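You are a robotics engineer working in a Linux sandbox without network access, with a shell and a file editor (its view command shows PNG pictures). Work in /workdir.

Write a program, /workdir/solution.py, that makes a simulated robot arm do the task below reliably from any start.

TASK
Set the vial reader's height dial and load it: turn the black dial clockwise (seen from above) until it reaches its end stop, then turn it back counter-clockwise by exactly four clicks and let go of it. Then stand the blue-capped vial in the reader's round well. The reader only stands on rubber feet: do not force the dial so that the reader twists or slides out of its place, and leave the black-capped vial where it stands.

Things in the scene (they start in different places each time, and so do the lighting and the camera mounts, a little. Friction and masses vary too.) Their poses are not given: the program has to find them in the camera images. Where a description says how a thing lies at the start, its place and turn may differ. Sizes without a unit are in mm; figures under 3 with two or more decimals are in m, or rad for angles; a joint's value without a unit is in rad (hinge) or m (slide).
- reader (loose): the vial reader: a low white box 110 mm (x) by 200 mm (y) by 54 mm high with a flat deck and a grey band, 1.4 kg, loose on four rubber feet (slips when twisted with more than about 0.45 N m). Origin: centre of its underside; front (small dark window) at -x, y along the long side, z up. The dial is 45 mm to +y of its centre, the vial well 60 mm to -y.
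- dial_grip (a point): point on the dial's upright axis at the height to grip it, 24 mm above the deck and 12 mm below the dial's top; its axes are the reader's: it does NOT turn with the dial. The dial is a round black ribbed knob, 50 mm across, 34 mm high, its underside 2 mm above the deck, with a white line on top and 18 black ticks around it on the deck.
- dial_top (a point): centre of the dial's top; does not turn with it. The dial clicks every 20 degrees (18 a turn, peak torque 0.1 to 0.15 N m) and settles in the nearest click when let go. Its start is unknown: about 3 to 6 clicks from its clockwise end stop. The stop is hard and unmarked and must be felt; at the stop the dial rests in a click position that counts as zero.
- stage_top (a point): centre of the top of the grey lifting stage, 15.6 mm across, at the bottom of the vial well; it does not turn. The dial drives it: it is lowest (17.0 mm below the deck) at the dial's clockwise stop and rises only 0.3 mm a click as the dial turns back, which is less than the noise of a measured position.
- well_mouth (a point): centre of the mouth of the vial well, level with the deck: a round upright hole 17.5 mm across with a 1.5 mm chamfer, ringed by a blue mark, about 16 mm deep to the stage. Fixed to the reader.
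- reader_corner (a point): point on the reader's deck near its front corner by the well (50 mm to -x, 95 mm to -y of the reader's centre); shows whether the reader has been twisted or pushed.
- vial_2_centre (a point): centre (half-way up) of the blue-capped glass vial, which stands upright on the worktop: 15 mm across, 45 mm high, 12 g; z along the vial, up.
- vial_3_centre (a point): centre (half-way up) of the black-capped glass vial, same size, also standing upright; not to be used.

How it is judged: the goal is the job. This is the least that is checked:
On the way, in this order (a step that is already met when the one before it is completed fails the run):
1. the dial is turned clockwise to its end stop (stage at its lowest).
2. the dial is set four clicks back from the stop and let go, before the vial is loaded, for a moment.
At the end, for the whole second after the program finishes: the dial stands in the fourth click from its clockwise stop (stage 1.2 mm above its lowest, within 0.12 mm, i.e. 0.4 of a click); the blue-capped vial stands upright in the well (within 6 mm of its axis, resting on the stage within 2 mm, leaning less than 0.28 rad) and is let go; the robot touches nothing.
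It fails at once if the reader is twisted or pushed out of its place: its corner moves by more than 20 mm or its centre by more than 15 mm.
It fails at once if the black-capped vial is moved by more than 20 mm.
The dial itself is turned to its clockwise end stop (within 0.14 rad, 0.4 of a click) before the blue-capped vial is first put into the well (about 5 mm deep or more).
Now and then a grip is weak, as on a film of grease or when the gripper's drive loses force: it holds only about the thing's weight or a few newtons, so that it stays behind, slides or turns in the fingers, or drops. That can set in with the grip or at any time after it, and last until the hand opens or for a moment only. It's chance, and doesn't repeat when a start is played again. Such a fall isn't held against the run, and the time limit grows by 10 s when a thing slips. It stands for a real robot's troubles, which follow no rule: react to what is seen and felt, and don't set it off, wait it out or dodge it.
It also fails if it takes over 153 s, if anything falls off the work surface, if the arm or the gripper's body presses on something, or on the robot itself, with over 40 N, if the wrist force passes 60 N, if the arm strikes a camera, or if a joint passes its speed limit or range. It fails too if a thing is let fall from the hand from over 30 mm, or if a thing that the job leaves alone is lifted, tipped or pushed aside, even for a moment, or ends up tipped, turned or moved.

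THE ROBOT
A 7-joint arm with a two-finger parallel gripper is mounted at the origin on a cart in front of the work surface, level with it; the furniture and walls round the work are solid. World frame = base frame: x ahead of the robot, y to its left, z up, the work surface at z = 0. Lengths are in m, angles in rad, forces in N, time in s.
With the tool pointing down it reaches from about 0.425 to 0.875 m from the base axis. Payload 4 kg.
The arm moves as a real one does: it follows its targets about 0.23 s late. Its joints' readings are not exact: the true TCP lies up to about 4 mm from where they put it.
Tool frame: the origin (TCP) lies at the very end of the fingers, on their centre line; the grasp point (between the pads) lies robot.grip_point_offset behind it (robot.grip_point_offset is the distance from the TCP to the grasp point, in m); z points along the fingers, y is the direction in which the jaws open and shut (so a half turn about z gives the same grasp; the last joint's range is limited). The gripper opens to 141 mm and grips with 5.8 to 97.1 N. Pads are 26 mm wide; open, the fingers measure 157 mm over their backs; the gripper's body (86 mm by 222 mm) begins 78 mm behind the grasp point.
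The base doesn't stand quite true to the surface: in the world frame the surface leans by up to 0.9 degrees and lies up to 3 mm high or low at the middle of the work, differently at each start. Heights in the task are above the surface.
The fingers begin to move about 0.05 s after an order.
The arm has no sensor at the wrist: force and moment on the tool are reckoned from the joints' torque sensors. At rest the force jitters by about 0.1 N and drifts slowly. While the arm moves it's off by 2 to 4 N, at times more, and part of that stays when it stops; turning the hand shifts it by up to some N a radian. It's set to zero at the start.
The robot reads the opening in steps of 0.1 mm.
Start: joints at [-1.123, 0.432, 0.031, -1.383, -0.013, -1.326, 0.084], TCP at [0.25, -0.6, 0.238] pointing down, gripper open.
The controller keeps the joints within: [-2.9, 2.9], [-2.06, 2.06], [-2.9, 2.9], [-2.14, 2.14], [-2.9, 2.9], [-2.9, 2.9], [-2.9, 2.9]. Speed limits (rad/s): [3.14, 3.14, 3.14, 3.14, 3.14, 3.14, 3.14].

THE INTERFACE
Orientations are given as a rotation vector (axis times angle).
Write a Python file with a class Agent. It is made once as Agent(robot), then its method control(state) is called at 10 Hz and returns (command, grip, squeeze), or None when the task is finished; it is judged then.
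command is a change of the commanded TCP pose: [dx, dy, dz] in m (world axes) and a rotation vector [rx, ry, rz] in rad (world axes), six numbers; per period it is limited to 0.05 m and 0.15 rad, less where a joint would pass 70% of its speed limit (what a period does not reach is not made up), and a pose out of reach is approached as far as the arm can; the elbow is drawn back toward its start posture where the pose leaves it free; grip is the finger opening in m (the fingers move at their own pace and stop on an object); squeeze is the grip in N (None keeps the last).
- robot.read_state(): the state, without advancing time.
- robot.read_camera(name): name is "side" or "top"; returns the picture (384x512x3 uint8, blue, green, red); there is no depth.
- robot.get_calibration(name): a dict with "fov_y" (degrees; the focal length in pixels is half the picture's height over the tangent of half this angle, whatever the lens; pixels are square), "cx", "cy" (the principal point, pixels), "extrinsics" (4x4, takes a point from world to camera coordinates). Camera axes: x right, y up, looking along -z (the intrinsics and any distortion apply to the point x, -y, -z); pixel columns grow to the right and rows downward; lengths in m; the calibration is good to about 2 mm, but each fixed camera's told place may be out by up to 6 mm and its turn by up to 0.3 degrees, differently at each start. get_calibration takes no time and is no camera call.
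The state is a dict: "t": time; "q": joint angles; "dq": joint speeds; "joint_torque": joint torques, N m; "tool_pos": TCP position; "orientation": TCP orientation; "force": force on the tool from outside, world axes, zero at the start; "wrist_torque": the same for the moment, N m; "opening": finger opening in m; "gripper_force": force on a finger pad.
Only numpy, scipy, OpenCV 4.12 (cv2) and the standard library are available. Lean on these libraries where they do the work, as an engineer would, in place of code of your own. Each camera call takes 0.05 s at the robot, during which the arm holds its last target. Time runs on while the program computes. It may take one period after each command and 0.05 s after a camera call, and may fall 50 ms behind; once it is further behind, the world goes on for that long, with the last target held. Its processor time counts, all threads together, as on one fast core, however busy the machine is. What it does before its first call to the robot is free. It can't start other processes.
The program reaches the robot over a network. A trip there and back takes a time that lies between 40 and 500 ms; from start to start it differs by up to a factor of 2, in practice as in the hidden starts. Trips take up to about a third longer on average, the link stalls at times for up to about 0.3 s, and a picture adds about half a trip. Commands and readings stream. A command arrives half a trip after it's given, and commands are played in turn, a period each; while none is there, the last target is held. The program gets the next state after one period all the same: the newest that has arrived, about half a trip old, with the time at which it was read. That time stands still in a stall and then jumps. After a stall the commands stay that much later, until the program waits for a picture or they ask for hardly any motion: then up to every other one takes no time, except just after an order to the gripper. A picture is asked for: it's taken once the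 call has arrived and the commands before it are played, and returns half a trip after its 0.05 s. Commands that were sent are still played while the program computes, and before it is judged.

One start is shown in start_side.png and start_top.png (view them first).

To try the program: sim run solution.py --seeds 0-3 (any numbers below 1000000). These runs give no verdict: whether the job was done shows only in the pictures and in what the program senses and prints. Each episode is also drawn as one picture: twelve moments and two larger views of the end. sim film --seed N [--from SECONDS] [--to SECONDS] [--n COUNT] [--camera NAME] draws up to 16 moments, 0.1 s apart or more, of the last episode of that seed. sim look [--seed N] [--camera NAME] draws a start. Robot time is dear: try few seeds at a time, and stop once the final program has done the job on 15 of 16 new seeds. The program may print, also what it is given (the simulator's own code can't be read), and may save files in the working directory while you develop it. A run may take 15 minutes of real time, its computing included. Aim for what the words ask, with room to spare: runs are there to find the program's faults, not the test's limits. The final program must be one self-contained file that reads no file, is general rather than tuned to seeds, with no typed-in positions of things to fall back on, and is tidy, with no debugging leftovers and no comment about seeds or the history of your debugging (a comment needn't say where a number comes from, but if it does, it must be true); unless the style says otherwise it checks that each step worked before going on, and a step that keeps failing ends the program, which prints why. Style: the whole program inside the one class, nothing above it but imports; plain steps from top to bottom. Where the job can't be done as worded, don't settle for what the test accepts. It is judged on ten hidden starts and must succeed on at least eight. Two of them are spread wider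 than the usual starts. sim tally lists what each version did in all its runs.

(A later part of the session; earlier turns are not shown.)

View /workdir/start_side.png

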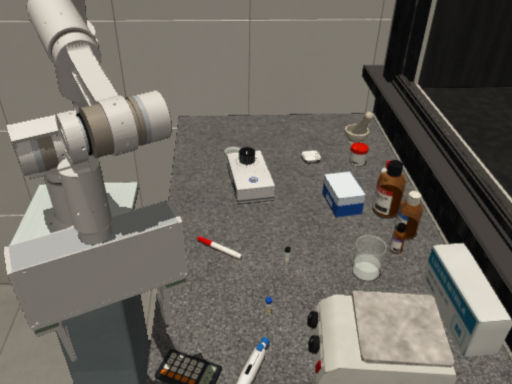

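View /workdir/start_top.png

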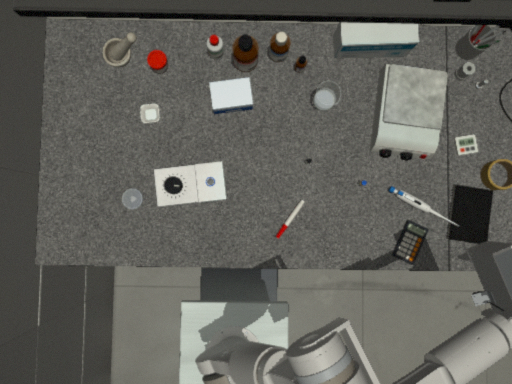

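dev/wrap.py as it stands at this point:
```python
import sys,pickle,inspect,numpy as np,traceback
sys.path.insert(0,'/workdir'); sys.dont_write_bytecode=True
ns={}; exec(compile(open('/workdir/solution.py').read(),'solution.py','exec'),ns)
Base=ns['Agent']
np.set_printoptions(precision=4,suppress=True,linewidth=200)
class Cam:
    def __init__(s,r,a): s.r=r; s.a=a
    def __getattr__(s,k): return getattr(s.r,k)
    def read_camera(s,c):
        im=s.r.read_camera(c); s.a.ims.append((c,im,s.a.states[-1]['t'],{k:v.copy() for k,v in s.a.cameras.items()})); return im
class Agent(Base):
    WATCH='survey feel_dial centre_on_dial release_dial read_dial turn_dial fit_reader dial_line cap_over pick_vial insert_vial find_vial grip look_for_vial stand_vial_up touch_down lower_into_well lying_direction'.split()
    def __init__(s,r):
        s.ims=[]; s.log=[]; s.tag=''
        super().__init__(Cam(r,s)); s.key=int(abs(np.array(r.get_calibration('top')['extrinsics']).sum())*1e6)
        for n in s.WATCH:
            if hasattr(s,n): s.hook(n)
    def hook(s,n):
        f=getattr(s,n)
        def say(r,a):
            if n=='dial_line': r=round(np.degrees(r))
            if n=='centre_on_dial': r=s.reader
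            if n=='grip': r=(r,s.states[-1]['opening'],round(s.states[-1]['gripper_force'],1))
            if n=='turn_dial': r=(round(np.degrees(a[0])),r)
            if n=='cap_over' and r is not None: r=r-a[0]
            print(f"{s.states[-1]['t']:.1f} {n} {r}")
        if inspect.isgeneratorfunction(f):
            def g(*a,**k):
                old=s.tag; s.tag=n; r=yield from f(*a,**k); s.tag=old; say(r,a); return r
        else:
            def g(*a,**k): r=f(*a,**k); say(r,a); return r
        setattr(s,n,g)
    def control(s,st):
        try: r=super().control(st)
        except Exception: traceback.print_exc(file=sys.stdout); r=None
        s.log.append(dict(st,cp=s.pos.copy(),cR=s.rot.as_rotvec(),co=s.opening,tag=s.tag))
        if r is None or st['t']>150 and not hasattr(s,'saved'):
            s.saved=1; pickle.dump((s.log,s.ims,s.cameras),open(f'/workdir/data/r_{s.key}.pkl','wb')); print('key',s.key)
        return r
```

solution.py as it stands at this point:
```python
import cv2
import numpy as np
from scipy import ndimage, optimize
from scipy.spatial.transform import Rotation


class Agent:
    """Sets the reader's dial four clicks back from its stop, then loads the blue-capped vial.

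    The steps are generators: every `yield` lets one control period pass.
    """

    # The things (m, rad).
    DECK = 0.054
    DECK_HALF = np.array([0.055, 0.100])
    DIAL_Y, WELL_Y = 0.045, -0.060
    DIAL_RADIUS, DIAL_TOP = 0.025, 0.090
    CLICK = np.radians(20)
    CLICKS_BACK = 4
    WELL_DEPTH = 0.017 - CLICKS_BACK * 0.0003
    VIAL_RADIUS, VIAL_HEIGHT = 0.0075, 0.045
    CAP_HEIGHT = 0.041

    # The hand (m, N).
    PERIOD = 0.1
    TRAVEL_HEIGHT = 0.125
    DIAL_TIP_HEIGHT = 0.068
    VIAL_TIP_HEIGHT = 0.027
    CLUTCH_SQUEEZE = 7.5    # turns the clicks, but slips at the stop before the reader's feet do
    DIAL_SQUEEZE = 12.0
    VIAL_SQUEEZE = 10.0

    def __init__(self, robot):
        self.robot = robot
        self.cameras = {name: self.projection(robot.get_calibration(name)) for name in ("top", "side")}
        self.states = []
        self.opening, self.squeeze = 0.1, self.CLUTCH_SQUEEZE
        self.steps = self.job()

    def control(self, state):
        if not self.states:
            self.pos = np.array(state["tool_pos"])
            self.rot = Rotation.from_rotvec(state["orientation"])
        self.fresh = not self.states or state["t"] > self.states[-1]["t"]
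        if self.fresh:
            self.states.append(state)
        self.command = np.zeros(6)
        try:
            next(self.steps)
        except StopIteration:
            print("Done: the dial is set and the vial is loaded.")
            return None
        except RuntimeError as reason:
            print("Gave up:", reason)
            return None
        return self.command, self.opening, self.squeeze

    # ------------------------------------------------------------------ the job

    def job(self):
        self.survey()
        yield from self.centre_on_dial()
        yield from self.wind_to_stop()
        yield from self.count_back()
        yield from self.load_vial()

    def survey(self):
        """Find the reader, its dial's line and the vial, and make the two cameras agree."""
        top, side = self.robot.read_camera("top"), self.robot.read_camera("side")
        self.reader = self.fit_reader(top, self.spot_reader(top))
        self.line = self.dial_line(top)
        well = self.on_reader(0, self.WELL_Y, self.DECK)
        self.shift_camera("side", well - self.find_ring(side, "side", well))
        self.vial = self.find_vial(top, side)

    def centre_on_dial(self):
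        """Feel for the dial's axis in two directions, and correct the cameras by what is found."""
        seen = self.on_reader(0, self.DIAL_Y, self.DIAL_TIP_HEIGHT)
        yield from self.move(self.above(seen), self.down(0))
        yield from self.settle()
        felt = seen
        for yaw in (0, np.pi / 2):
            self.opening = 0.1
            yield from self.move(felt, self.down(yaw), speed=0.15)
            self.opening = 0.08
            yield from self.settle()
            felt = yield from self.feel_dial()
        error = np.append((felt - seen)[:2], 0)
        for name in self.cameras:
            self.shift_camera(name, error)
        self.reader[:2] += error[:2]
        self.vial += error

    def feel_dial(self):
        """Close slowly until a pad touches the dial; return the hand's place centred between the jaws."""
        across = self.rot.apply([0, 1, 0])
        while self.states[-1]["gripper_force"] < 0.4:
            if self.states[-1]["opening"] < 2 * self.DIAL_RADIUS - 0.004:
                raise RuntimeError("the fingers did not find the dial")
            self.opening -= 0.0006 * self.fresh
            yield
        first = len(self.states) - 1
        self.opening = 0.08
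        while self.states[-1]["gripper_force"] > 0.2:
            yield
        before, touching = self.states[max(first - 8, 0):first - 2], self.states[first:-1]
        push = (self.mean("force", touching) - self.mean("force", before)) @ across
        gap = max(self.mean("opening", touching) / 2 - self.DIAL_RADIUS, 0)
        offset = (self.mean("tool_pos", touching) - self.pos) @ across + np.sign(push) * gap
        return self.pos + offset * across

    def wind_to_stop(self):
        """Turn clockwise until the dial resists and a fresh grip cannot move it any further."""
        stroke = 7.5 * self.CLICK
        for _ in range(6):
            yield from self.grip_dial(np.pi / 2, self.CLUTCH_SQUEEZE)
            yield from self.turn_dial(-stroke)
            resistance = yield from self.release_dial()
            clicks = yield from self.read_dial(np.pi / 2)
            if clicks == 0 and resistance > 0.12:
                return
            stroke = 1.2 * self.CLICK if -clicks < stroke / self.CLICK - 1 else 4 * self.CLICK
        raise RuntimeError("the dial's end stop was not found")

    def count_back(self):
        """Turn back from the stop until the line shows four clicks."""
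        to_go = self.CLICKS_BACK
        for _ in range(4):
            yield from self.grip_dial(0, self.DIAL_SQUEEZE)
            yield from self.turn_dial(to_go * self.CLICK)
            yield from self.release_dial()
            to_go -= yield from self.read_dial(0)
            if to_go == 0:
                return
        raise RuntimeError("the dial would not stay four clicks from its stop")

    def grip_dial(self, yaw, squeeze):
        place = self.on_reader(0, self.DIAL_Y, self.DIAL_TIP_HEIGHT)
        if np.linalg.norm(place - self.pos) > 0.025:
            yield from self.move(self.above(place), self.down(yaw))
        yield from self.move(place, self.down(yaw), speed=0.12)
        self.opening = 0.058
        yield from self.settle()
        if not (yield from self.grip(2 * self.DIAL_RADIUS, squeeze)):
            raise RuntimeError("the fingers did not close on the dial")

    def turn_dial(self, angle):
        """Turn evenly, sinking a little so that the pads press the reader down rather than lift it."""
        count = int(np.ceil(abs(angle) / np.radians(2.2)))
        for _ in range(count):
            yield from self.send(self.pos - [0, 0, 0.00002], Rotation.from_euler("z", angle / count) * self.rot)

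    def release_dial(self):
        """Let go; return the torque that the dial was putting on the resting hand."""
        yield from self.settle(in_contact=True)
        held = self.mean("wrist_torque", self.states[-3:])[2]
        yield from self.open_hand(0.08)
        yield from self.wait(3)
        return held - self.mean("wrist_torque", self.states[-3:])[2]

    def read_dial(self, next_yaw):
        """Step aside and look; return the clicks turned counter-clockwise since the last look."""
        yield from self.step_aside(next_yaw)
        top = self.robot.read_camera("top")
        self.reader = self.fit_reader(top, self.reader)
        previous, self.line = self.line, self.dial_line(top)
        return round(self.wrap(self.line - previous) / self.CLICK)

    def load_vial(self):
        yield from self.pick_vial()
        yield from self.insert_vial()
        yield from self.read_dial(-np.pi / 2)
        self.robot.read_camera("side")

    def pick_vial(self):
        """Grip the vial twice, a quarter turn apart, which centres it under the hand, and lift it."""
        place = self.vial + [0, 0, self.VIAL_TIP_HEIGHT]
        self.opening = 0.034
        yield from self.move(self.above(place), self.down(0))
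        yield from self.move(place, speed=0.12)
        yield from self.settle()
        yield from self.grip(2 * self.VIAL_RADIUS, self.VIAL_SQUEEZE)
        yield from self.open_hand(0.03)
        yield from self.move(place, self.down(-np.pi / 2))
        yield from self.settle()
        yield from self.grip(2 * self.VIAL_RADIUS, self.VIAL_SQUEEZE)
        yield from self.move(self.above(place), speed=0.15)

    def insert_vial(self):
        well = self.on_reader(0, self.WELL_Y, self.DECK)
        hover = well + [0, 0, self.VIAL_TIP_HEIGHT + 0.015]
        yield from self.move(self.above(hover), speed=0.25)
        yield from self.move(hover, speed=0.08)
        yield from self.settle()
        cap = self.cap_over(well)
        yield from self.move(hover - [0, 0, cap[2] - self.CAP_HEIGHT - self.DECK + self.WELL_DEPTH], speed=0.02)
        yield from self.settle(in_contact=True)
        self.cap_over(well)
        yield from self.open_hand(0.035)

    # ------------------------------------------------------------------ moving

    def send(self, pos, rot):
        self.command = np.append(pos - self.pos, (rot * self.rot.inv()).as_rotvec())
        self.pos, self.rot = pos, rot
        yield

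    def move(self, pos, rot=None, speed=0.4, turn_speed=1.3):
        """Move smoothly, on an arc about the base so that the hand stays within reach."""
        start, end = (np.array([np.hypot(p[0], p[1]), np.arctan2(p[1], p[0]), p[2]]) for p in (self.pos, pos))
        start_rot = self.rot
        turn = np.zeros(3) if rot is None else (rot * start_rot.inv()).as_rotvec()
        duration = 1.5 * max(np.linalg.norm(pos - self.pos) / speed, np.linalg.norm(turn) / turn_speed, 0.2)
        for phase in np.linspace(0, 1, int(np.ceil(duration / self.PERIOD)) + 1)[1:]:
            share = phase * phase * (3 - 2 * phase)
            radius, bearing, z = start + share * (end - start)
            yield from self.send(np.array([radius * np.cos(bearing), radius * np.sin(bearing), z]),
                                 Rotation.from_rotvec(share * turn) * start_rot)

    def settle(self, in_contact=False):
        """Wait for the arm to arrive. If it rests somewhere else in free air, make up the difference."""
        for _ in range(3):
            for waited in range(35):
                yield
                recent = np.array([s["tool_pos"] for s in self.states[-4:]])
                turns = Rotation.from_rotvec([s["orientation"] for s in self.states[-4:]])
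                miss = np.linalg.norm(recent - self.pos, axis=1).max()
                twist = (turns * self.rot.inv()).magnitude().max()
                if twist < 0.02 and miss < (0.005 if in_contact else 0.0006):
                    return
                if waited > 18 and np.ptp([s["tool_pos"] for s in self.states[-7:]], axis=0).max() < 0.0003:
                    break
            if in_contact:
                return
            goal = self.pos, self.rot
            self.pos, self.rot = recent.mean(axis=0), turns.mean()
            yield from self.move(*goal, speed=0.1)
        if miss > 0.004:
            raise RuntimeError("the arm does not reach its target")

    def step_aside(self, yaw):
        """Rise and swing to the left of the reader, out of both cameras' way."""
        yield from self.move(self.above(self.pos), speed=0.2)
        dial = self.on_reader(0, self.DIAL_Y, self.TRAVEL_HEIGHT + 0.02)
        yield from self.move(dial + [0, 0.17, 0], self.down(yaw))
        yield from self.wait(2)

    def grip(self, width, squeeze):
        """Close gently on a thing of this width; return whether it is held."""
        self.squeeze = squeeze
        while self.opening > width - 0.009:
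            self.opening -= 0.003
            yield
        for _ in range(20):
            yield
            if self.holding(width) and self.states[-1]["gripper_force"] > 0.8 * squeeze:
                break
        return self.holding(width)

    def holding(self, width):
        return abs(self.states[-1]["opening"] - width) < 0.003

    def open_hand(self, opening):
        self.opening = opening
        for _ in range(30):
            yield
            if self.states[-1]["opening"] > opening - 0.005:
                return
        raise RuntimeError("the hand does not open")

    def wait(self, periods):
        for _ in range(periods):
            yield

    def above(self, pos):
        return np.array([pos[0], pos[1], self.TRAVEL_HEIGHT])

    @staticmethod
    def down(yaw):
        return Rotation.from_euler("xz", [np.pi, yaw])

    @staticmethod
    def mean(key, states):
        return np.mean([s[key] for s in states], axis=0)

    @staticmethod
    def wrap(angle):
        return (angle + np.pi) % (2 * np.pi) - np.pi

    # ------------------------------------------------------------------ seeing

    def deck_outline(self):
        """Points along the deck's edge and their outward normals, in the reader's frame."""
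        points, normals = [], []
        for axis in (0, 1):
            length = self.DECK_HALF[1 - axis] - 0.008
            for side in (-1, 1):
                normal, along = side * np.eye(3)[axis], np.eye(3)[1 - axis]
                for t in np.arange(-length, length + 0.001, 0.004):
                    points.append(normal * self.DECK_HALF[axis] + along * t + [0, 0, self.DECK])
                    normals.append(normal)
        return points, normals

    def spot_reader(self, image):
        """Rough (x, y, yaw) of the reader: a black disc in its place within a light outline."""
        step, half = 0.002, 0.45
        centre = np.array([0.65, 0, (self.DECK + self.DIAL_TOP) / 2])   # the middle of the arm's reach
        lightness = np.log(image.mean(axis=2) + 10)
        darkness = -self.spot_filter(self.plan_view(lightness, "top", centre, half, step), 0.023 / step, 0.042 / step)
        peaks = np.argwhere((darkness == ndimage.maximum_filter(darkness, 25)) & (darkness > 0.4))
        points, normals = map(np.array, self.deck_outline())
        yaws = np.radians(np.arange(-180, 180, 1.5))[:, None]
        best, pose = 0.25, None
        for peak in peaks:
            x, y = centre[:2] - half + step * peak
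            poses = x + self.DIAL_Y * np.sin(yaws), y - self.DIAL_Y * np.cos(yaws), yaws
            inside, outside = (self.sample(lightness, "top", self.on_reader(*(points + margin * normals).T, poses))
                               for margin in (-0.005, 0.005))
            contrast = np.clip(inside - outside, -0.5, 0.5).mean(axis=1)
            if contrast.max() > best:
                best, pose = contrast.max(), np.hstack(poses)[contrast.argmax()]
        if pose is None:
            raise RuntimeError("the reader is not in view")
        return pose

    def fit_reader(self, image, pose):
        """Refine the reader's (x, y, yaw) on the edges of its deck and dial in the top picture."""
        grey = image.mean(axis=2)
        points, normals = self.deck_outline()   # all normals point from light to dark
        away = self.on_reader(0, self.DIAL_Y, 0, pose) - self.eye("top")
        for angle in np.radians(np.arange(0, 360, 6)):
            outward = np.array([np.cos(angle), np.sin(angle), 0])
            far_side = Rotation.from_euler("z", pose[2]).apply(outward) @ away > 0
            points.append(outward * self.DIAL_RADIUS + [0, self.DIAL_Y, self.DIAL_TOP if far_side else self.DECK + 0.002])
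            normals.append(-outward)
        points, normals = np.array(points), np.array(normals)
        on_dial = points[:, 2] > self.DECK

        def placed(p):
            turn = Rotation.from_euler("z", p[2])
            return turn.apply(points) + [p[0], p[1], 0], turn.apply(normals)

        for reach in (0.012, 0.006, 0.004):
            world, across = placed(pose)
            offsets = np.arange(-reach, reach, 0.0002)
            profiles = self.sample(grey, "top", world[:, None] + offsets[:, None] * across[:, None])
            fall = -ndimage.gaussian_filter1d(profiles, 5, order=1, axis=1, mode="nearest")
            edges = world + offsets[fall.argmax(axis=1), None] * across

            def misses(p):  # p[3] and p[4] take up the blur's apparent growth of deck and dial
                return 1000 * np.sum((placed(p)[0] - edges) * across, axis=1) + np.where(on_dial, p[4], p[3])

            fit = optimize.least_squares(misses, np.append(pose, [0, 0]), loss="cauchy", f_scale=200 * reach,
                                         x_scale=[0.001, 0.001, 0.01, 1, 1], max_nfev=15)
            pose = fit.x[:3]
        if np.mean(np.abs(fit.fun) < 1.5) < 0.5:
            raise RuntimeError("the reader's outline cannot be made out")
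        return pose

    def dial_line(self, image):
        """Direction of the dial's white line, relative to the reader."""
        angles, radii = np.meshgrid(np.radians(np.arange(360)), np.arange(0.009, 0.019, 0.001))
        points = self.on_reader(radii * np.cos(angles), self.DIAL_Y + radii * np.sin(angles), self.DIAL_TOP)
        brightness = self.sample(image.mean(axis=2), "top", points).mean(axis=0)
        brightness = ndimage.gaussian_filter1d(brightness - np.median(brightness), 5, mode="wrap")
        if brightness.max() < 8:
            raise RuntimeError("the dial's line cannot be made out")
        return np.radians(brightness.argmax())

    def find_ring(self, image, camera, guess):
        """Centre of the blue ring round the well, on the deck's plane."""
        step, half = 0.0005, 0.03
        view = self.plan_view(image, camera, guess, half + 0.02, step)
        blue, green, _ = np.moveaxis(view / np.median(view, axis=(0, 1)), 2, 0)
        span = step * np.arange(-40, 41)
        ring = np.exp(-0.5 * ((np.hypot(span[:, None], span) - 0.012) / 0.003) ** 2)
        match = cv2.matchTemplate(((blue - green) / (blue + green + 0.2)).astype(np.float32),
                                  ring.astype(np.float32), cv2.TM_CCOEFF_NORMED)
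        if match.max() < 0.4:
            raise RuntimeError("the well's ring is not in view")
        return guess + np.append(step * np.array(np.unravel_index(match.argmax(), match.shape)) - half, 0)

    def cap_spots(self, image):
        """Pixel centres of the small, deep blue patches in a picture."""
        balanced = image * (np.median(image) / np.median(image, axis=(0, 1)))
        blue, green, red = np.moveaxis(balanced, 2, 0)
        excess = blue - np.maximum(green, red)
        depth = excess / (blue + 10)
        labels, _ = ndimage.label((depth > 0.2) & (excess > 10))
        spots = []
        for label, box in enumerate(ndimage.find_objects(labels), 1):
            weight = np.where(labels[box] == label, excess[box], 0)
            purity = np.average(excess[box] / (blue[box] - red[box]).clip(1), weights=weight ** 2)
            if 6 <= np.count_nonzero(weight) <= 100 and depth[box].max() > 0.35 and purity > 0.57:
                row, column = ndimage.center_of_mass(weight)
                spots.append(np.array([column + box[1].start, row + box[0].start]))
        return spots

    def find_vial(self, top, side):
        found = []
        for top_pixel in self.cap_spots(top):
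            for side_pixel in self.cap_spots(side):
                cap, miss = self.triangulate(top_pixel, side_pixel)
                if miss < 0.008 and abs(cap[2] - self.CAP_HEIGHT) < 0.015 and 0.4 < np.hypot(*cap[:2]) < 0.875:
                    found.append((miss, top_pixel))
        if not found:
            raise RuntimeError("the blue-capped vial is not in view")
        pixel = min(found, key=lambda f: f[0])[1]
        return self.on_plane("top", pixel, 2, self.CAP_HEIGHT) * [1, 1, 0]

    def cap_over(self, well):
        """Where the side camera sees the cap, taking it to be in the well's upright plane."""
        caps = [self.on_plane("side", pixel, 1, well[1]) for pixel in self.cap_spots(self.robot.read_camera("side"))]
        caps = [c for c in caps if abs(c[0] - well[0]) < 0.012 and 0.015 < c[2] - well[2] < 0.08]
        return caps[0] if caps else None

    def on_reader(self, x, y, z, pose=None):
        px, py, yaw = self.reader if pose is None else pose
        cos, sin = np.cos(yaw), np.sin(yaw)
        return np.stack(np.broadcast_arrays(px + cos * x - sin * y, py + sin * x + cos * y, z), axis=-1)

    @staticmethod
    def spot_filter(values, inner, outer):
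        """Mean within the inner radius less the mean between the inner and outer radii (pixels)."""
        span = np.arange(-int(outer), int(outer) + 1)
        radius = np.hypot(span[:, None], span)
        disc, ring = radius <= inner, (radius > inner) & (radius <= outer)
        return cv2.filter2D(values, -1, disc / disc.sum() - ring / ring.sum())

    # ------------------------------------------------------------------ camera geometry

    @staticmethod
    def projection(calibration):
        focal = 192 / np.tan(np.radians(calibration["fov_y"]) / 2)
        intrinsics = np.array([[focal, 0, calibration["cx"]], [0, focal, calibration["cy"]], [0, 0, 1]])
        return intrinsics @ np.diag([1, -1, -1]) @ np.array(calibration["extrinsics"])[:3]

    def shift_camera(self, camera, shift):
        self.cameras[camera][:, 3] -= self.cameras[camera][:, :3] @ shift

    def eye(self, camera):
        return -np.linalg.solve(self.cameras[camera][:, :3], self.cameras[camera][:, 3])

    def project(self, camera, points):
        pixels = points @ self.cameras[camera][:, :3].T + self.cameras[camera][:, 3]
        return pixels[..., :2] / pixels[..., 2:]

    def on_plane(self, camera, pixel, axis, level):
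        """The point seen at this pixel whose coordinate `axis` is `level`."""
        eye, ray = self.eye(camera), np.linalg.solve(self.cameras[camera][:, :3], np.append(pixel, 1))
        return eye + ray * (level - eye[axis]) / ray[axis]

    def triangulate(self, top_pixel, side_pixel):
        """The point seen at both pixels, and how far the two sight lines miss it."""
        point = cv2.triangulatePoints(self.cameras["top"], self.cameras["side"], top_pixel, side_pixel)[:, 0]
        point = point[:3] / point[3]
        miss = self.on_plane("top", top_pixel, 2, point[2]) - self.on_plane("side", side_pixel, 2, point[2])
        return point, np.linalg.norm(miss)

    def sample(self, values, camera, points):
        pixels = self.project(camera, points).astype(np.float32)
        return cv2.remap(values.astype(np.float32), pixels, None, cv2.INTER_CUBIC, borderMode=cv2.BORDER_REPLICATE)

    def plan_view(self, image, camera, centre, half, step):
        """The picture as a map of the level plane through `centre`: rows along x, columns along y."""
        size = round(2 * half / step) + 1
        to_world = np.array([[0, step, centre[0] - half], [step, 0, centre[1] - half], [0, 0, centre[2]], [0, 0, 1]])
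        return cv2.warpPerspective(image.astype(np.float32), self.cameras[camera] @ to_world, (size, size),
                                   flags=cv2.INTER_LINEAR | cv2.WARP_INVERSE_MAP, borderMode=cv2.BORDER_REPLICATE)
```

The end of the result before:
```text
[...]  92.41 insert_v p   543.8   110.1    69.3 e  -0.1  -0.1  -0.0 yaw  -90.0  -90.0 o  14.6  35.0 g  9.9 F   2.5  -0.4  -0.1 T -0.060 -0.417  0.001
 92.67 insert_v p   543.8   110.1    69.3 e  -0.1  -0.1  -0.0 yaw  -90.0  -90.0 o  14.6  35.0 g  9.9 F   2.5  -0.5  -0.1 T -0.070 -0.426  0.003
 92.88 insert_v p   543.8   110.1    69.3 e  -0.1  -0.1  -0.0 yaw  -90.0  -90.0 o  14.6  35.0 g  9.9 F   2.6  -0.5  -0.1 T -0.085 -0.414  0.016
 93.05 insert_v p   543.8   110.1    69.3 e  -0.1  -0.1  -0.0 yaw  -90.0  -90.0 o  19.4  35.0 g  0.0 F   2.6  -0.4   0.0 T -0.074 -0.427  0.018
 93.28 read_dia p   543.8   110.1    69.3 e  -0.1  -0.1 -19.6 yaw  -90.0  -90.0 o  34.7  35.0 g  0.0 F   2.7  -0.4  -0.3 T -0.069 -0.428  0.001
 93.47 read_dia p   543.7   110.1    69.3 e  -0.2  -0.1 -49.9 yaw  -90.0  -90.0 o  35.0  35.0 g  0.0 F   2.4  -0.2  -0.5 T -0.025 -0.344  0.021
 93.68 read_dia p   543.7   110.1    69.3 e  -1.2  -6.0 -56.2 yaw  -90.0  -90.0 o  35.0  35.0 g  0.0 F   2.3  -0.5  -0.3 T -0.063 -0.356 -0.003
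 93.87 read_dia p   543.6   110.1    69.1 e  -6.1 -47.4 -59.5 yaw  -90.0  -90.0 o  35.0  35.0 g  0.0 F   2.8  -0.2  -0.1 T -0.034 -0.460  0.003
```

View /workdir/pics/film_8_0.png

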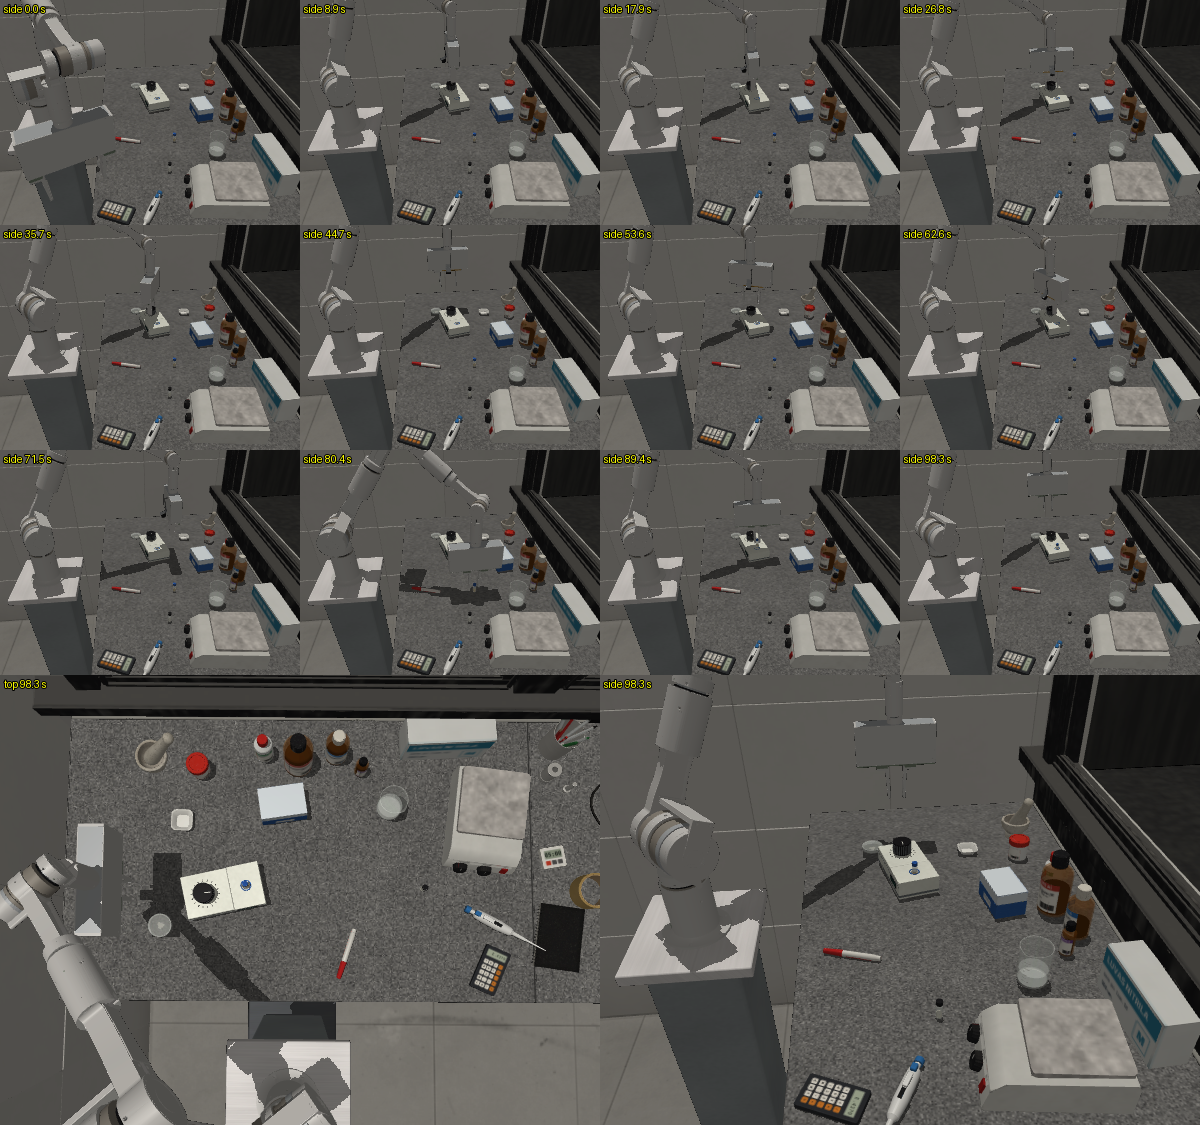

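```bash
cd /workdir; python3 - <<'E'
s=open('solution.py').read()
def between(a,b,new):
    global s
    i=s.index(a); j=s.index(b,i); s=s[:i]+new+s[j:]
s=s.replace("CLUTCH_SQUEEZE = 7.5 ","CLUTCH_SQUEEZE = 6.2 ")
s=s.replace("        self.vial = self.find_vial(top, side)\n","        self.vial = self.find_vial(top, side)\n")
between('        felt = seen\n','        error = np.append','''        felt = seen
        for yaw in (0, np.pi / 2):
            yield from self.move(felt, self.down(yaw), speed=0.15)
            yield from self.settle()
            felt = yield from self.feel_dial()
''')
between('    def feel_dial','    def count_back','''    def feel_dial(self):
        """Close slowly until a pad touches the dial; return the hand's place centred between the jaws."""
        across = self.rot.apply([0, 1, 0])
        self.opening = 0.078
        while self.mean("gripper_force", self.states[-2:]) < 0.1:
            if self.opening < 0.03:
                raise RuntimeError("the fingers did not find the dial")
            self.opening -= 0.0006 * self.fresh
            yield
        first = len(self.states) - 1
        yield from self.open_hand(0.086)
        tightest = first + np.argmin([s["opening"] for s in self.states[first:]])
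        before, touching = self.states[first - 5:first - 2], self.states[first:max(tightest, first + 1)]
        # The touching pad draws the hand towards the dial: the arm first gives way, then feels a force.
        drawn = (self.mean("tool_pos", touching) - self.mean("tool_pos", before)) @ across
        pushed = (self.mean("force", touching) - self.mean("force", before)) @ across
        gap = max(self.mean("opening", touching) / 2 - self.DIAL_RADIUS, 0)
        offset = (self.mean("tool_pos", touching) - self.pos) @ across + np.sign(drawn + 0.0003 * pushed) * gap
        return self.pos + offset * across

    def wind_to_stop(self):
        """Turn clockwise until the dial resists and a fresh, firmer grip cannot move it any further."""
        stroke, squeeze, wound = 6.25, self.CLUTCH_SQUEEZE, 0
        for _ in range(6):
            yield from self.grip_dial(np.pi / 2, squeeze)
            yield from self.turn_dial(-stroke)
            resistance = yield from self.release_dial()
            clicks = -(yield from self.read_dial(np.pi / 2 if stroke > 1 else 0))
            wound += clicks
            if stroke < 1 and clicks == 0 and resistance > self.STOP_TORQUE:
                return
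            if wound == 0 or (stroke < 1 and clicks > 0):
                stroke = 4.25
            else:
                stroke, squeeze = 0.8, min(squeeze + 0.8, 9.0)
        raise RuntimeError("the dial's end stop was not found")

''')
s=s.replace("self.turn_dial(to_go * self.CLICK)","self.turn_dial(to_go)")
s=s.replace('''    def turn_dial(self, angle):
        """Turn evenly, sinking a little so that the pads press the reader down rather than lift it."""
''','''    def turn_dial(self, clicks):
        """Turn evenly, sinking a little so that the pads press the reader down rather than lift it."""
        angle = clicks * self.CLICK
''')
s=s.replace("    DIAL_SQUEEZE = 12.0\n","    STOP_TORQUE = 0.14\n    DIAL_SQUEEZE = 12.0\n")
between('    def load_vial','    # ------------------------------------------------------------------ moving','''    def load_vial(self):
        for _ in range(4):
            if (yield from self.pick_vial()):
                yield from self.insert_vial()
            yield from self.open_hand(0.036)
            if (yield from self.read_dial(-np.pi / 2)) != 0:
                raise RuntimeError("the dial has moved since it was set")
            if self.vial_in_well():
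                return
            self.vial = self.find_vial(self.robot.read_camera("top"), self.robot.read_camera("side"))
        raise RuntimeError("the vial could not be put into the well")

    def pick_vial(self):
        """Grip the vial twice, a quarter turn apart, which centres it under the hand, and lift it."""
        place = self.vial + [0, 0, self.VIAL_TIP_HEIGHT]
        self.opening = 0.038
        yield from self.move(self.above(place), self.down(0))
        yield from self.move(place + [0, 0, 0.035], speed=0.15)
        yield from self.settle(0.0015)
        yield from self.move(place, speed=0.08)
        for yaw in (0, -np.pi / 2):
            yield from self.open_hand(0.031)
            yield from self.move(place, self.down(yaw))
            yield from self.settle(0.001)
            if not (yield from self.grip(2 * self.VIAL_RADIUS, self.VIAL_SQUEEZE)):
                return False
        yield from self.move(self.above(place), speed=0.15)
        return True

    def insert_vial(self):
        """Lower the vial onto the stage; if it meets the rim, try a little to each side."""
        well = self.on_reader(0, self.WELL_Y, self.DECK)
        hover = well + [0, 0, self.VIAL_TIP_HEIGHT + 0.017]
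        yield from self.move(self.above(hover), speed=0.25)
        for shift in ([0, 0], [0, 1], [0, -1], [1, 0], [-1, 0]):
            yield from self.move(hover + 0.0025 * np.append(shift, 0), speed=0.08)
            yield from self.settle()
            cap = self.cap_over(well)
            if cap is None or not self.holding(2 * self.VIAL_RADIUS):
                return
            to_stage = cap[2] - self.CAP_HEIGHT - (self.DECK - self.WELL_DEPTH)
            yield from self.touch_down(min(to_stage + 0.001, self.pos[2] - self.DECK - 0.005), 0.014)
            cap = self.cap_over(well)
            if cap is None or cap[2] - self.CAP_HEIGHT < self.DECK - 0.007:
                return
            yield from self.move(self.pos + [0, 0, 0.012], speed=0.05)
        raise RuntimeError("the vial does not go into the well")

    def vial_in_well(self):
        well = self.on_reader(0, self.WELL_Y, self.DECK)
        cap = self.cap_over(well)
        return cap is not None and abs(cap[2] - self.CAP_HEIGHT - (self.DECK - self.WELL_DEPTH)) < 0.006

''')
between('    def settle','    def step_aside','''    def settle(self, tolerance=0.0006, in_contact=False):
        """Wait for the arm to arrive. If it rests somewhere else in free air, make up the difference."""
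        for _ in range(3):
            for waited in range(35):
                yield
                places = np.array([s["tool_pos"] for s in self.states[-6:]])
                turns = Rotation.from_rotvec([s["orientation"] for s in self.states[-3:]])
                miss = np.linalg.norm(places[-3:] - self.pos, axis=1).max()
                if miss < tolerance and (turns * self.rot.inv()).magnitude().max() < 0.015:
                    return
                if waited > 15 and np.ptp(places, axis=0).max() < 0.0003:
                    break
            if in_contact or (self.states[-1]["gripper_force"] > 0.1 and not self.holding(2 * self.VIAL_RADIUS)):
                return
            goal = self.pos, self.rot
            self.pos, self.rot = places[-3:].mean(axis=0), turns.mean()
            yield from self.move(*goal, speed=0.1)
        if miss > 0.004:
            raise RuntimeError("the arm does not reach its target")

    def touch_down(self, depth, speed):
        """Go down by at most `depth`, stopping at the height where something pushes back; return whether it did."""
        rest = self.mean("force", self.states[-3:])[2]
        floor = self.pos[2] - depth
        for _ in range(int(depth / speed / self.PERIOD) + 25):
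            yield from self.send(np.append(self.pos[:2], max(self.pos[2] - speed * self.PERIOD, floor)), self.rot)
            height = self.states[-1]["tool_pos"][2]
            if self.states[-1]["force"][2] - rest > 5:
                yield from self.send(np.append(self.pos[:2], height), self.rot)
                return True
            if height < floor + 0.0005:
                break
        return False

''')
s=s.replace("yield from self.settle(in_contact=True)\n        held","yield from self.settle(0.005, in_contact=True)\n        held")
s=s.replace('''        self.opening = 0.058
        yield from self.settle()''','''        self.opening = 0.06
        yield from self.settle(0.001)''')
s=s.replace('''        yield from self.move(pos, rot''','''XX''')
s=s.replace('''        duration = 1.5 * max(np.linalg.norm(pos - self.pos) / speed, np.linalg.norm(turn) / turn_speed, 0.2)''','''        duration = 1.5 * max(np.linalg.norm(pos - self.pos) / speed, np.linalg.norm(turn) / turn_speed, 0.001)''')
s=s.replace('''            if self.states[-1]["opening"] > opening - 0.005:
                return''','''            if abs(self.states[-1]["opening"] - opening) < 0.005:
                return''')
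s=s.replace("        yield from self.wait(2)\n\n    def grip","        yield from self.wait(3)\n\n    def grip")
open('solution.py','w').write(s)
E
sed -i "s/r=(round(np.degrees(a\[0\])),r)/r=a[0]/" dev/wrap.py
python3 - <<'E'
s=open('/workdir/dev/wrap.py').read()
s=s.replace("            if n=='cap_over'","""            if n=='release_dial':
                T=[l['wrist_torque'][2] for l in s.log if l['t']>s.t0]; r=(round(r,3),'peak',round(np.convolve(T,np.ones(3)/3,'valid').max()-np.mean(T[:3]),2),'dev',(1e3*np.abs([l['tool_pos']-l['cp'] for l in s.log if l['t']>s.t0][:-8]).max(0)).round(1))
            if n=='grip': s.t0=s.states[-1]['t']
            if n in('survey','turn_dial','dial_line'): s.notes=getattr(s,'notes','')+f' {n}={r}'; return
            if n=='read_dial': r=f'{r} {s.notes}'; s.notes=''
            if n=='cap_over'""")
open('/workdir/dev/wrap.py','w').write(s)
E
sim run dev/wrap.py --seeds 1-4
```

```text
seed 1: ran (91.14 s, 0.08 s of it while the program computed)
  peaks (forces smoothed over 0.04 s; joint_speed as a share of its limit): {'wrist_N': 9.82, 'joint_speed': 0.45}
  printed:
    0.0 fit_reader [0.6014 0.1409 0.1771]
    0.0 find_vial [ 0.4656 -0.197   0.    ]
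    14.6 feel_dial [0.5934 0.1797 0.068 ]
    24.3 feel_dial [0.5962 0.1797 0.068 ]
    24.3 centre_on_dial [0.6041 0.1354 0.1771]
    26.5 grip (True, 0.049861, 6.2)
    34.5 release_dial (np.float64(0.04), 'peak', np.float64(0.28), 'dev', array([1.9, 0.5, 0.7]))
    37.9 fit_reader [0.6041 0.1355 0.1766]
    37.9 read_dial -4  dial_line=265 survey=None turn_dial=-6.25 dial_line=180
    43.1 grip (True, 0.049861, 7.0)
    46.1 release_dial (np.float64(0.157), 'peak', np.float64(0.25), 'dev', array([0.3, 0.2, 0.2]))
    48.5 fit_reader [0.6041 0.1355 0.1765]
    48.5 read_dial 0  turn_dial=-0.8 dial_line=179
    53.1 grip (True, 0.049742, 12.0)
    59.1 release_dial (np.float64(0.01), 'peak', np.float64(0.2), 'dev', array([0.1, 0.1, 0.8]))
    61.6 fit_reader [0.604  0.1354 0.1772]
    61.6 read_dial 4  turn_dial=4 dial_line=265
    69.8 grip (True, 0.014518000000000001, 10.0)
    75.4 grip (True, 0.014399, 10.0)
    76.4 pick_vial True
    80.2 cap_over [ 0.0009 -0.      0.0554]
    84.3 touch_down False
    84.3 cap_over [ 0.0012 -0.      0.0262]
    84.3 insert_vial None
    87.8 fit_reader [0.604  0.1354 0.177 ]
    87.8 read_dial 0  dial_line=266
    87.8 cap_over [ 0.0009 -0.      0.0244]
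    Done: the dial is set and the vial is loaded.
    key 87116
seed 2: ran (85.81 s, 0.09 s of it while the program computed)
  peaks (forces smoothed over 0.04 s; joint_speed as a share of its limit): {'wrist_N': 8.62, 'joint_speed': 0.45}
  printed:
    0.0 fit_reader [0.6289 0.0971 0.0039]
    0.0 find_vial [ 0.6277 -0.2607  0.    ]
    15.3 feel_dial [0.6287 0.1412 0.068 ]
    23.1 feel_dial [0.6212 0.1412 0.068 ]
    23.1 centre_on_dial [0.6213 0.0962 0.0039]
    25.3 grip (True, 0.049861, 6.2)
    33.2 release_dial (np.float64(0.119), 'peak', np.float64(0.08), 'dev', array([0.4, 0.3, 1.3]))
    36.6 fit_reader [0.6215 0.0961 0.0021]
    36.6 read_dial -5  dial_line=277 survey=None turn_dial=-6.25 dial_line=176
    40.9 grip (True, 0.049861, 7.0)
    43.7 release_dial (np.float64(0.238), 'peak', np.float64(0.25), 'dev', array([0.4, 0.6, 0.2]))
    46.0 fit_reader [0.6214 0.0962 0.0034]
    46.0 read_dial 0  turn_dial=-0.8 dial_line=177
    50.0 grip (True, 0.049742, 12.0)
    55.5 release_dial (np.float64(-0.001), 'peak', np.float64(0.18), 'dev', array([1.3, 0.5, 0.8]))
    58.1 fit_reader [0.6202 0.0962 0.0135]
    58.1 read_dial 4  turn_dial=4 dial_line=260
    65.4 grip (True, 0.014399, 9.9)
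    70.3 grip (True, 0.014399, 9.9)
    71.3 pick_vial True
    74.8 cap_over [-0.0002  0.      0.0548]
    80.0 touch_down False
    80.0 cap_over [0.0009 0.     0.0236]
    80.0 insert_vial None
    83.2 fit_reader [0.6203 0.0961 0.0121]
    83.2 read_dial 0  dial_line=260
    83.2 cap_over [0.0002 0.     0.0254]
    Done: the dial is set and the vial is loaded.
    key 1095
seed 3: ran (79.8 s, 0.08 s of it while the program computed)
  peaks (forces smoothed over 0.04 s; joint_speed as a share of its limit): {'wrist_N': 10.16, 'joint_speed': 0.46}
  printed:
    0.0 fit_reader [0.5365 0.0336 0.2711]
    0.0 find_vial [ 0.4606 -0.2609  0.    ]
    12.9 feel_dial [0.5244 0.0831 0.068 ]
    22.0 feel_dial [0.5225 0.0831 0.068 ]
    22.0 centre_on_dial [0.5345 0.0398 0.2711]
    23.9 grip (True, 0.049861, 6.2)
    31.6 release_dial (np.float64(0.086), 'peak', np.float64(0.17), 'dev', array([1.4, 0.8, 1.8]))
    34.9 fit_reader [0.5335 0.0397 0.2825]
    34.9 read_dial -4  dial_line=249 survey=None turn_dial=-6.25 dial_line=177
    38.7 grip (True, 0.049861, 7.0)
    41.4 release_dial (np.float64(0.199), 'peak', np.float64(0.24), 'dev', array([1. , 3.6, 0.5]))
    43.7 fit_reader [0.5335 0.0397 0.2813]
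    43.7 read_dial 0  turn_dial=-0.8 dial_line=177
    47.6 grip (True, 0.049742, 12.0)
    53.1 release_dial (np.float64(-0.036), 'peak', np.float64(0.17), 'dev', array([0.3, 0.3, 0.8]))
    55.6 fit_reader [0.5333 0.0398 0.2831]
    55.6 read_dial 4  turn_dial=4 dial_line=258
    62.4 grip (True, 0.014280000000000001, 10.0)
    66.8 grip (True, 0.014280000000000001, 10.0)
    67.8 pick_vial True
    71.0 cap_over [-0.0005  0.      0.0533]
    74.3 touch_down False
    74.3 cap_over [-0.0003  0.      0.0249]
    74.3 insert_vial None
    77.3 fit_reader [0.5333 0.0398 0.2835]
    77.3 read_dial 0  dial_line=258
    77.3 cap_over [ 0.0003 -0.      0.0248]
    Done: the dial is set and the vial is loaded.
    key 51528
seed 4: ran (89.09 s, 0.08 s of it while the program computed)
  peaks (forces smoothed over 0.04 s; joint_speed as a share of its limit): {'wrist_N': 9.83, 'joint_speed': 0.45}
  printed:
    0.0 fit_reader [0.5862 0.111  0.0649]
    0.0 find_vial [ 0.4979 -0.1973  0.    ]
    16.2 feel_dial [0.5832 0.1561 0.068 ]
    25.3 feel_dial [0.5867 0.1561 0.068 ]
    25.3 centre_on_dial [0.5896 0.1112 0.0649]
    27.5 grip (True, 0.049861, 6.2)
    35.5 release_dial (np.float64(0.058), 'peak', np.float64(0.1), 'dev', array([1.3, 0.8, 0.8]))
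    38.9 fit_reader [0.5896 0.1112 0.0657]
    38.9 read_dial -5  dial_line=281 survey=None turn_dial=-6.25 dial_line=175
    44.1 grip (True, 0.049861, 7.0)
    47.1 release_dial (np.float64(0.235), 'peak', np.float64(0.18), 'dev', array([0.1, 0.2, 0.2]))
    49.4 fit_reader [0.5896 0.1112 0.0646]
    49.4 read_dial 0  turn_dial=-0.8 dial_line=175
    53.6 grip (True, 0.049742, 12.2)
    59.4 release_dial (np.float64(-0.013), 'peak', np.float64(0.33), 'dev', array([0.3, 0.3, 0.8]))
    61.9 fit_reader [0.5896 0.1111 0.0657]
    61.9 read_dial 4  turn_dial=4 dial_line=261
    69.4 grip (True, 0.014518000000000001, 10.0)
    74.1 grip (True, 0.014637, 10.0)
    75.0 pick_vial True
    78.6 cap_over [ 0.0001 -0.      0.0584]
    82.6 touch_down False
    82.6 cap_over [ 0.0007 -0.      0.0233]
    82.6 insert_vial None
    86.1 fit_reader [0.5895 0.1112 0.0656]
    86.1 read_dial 0  dial_line=261
    86.1 cap_over [0.0014 0.     0.0255]
    Done: the dial is set and the vial is loaded.
    key 43317
seed 1 drawn, picture: /workdir/pics/film_12_1.png
seed 2 drawn, picture: /workdir/pics/film_12_2.png
seed 3 drawn, picture: /workdir/pics/film_12_3.png
seed 4 drawn, picture: /workdir/pics/film_12_4.png
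4 run
```

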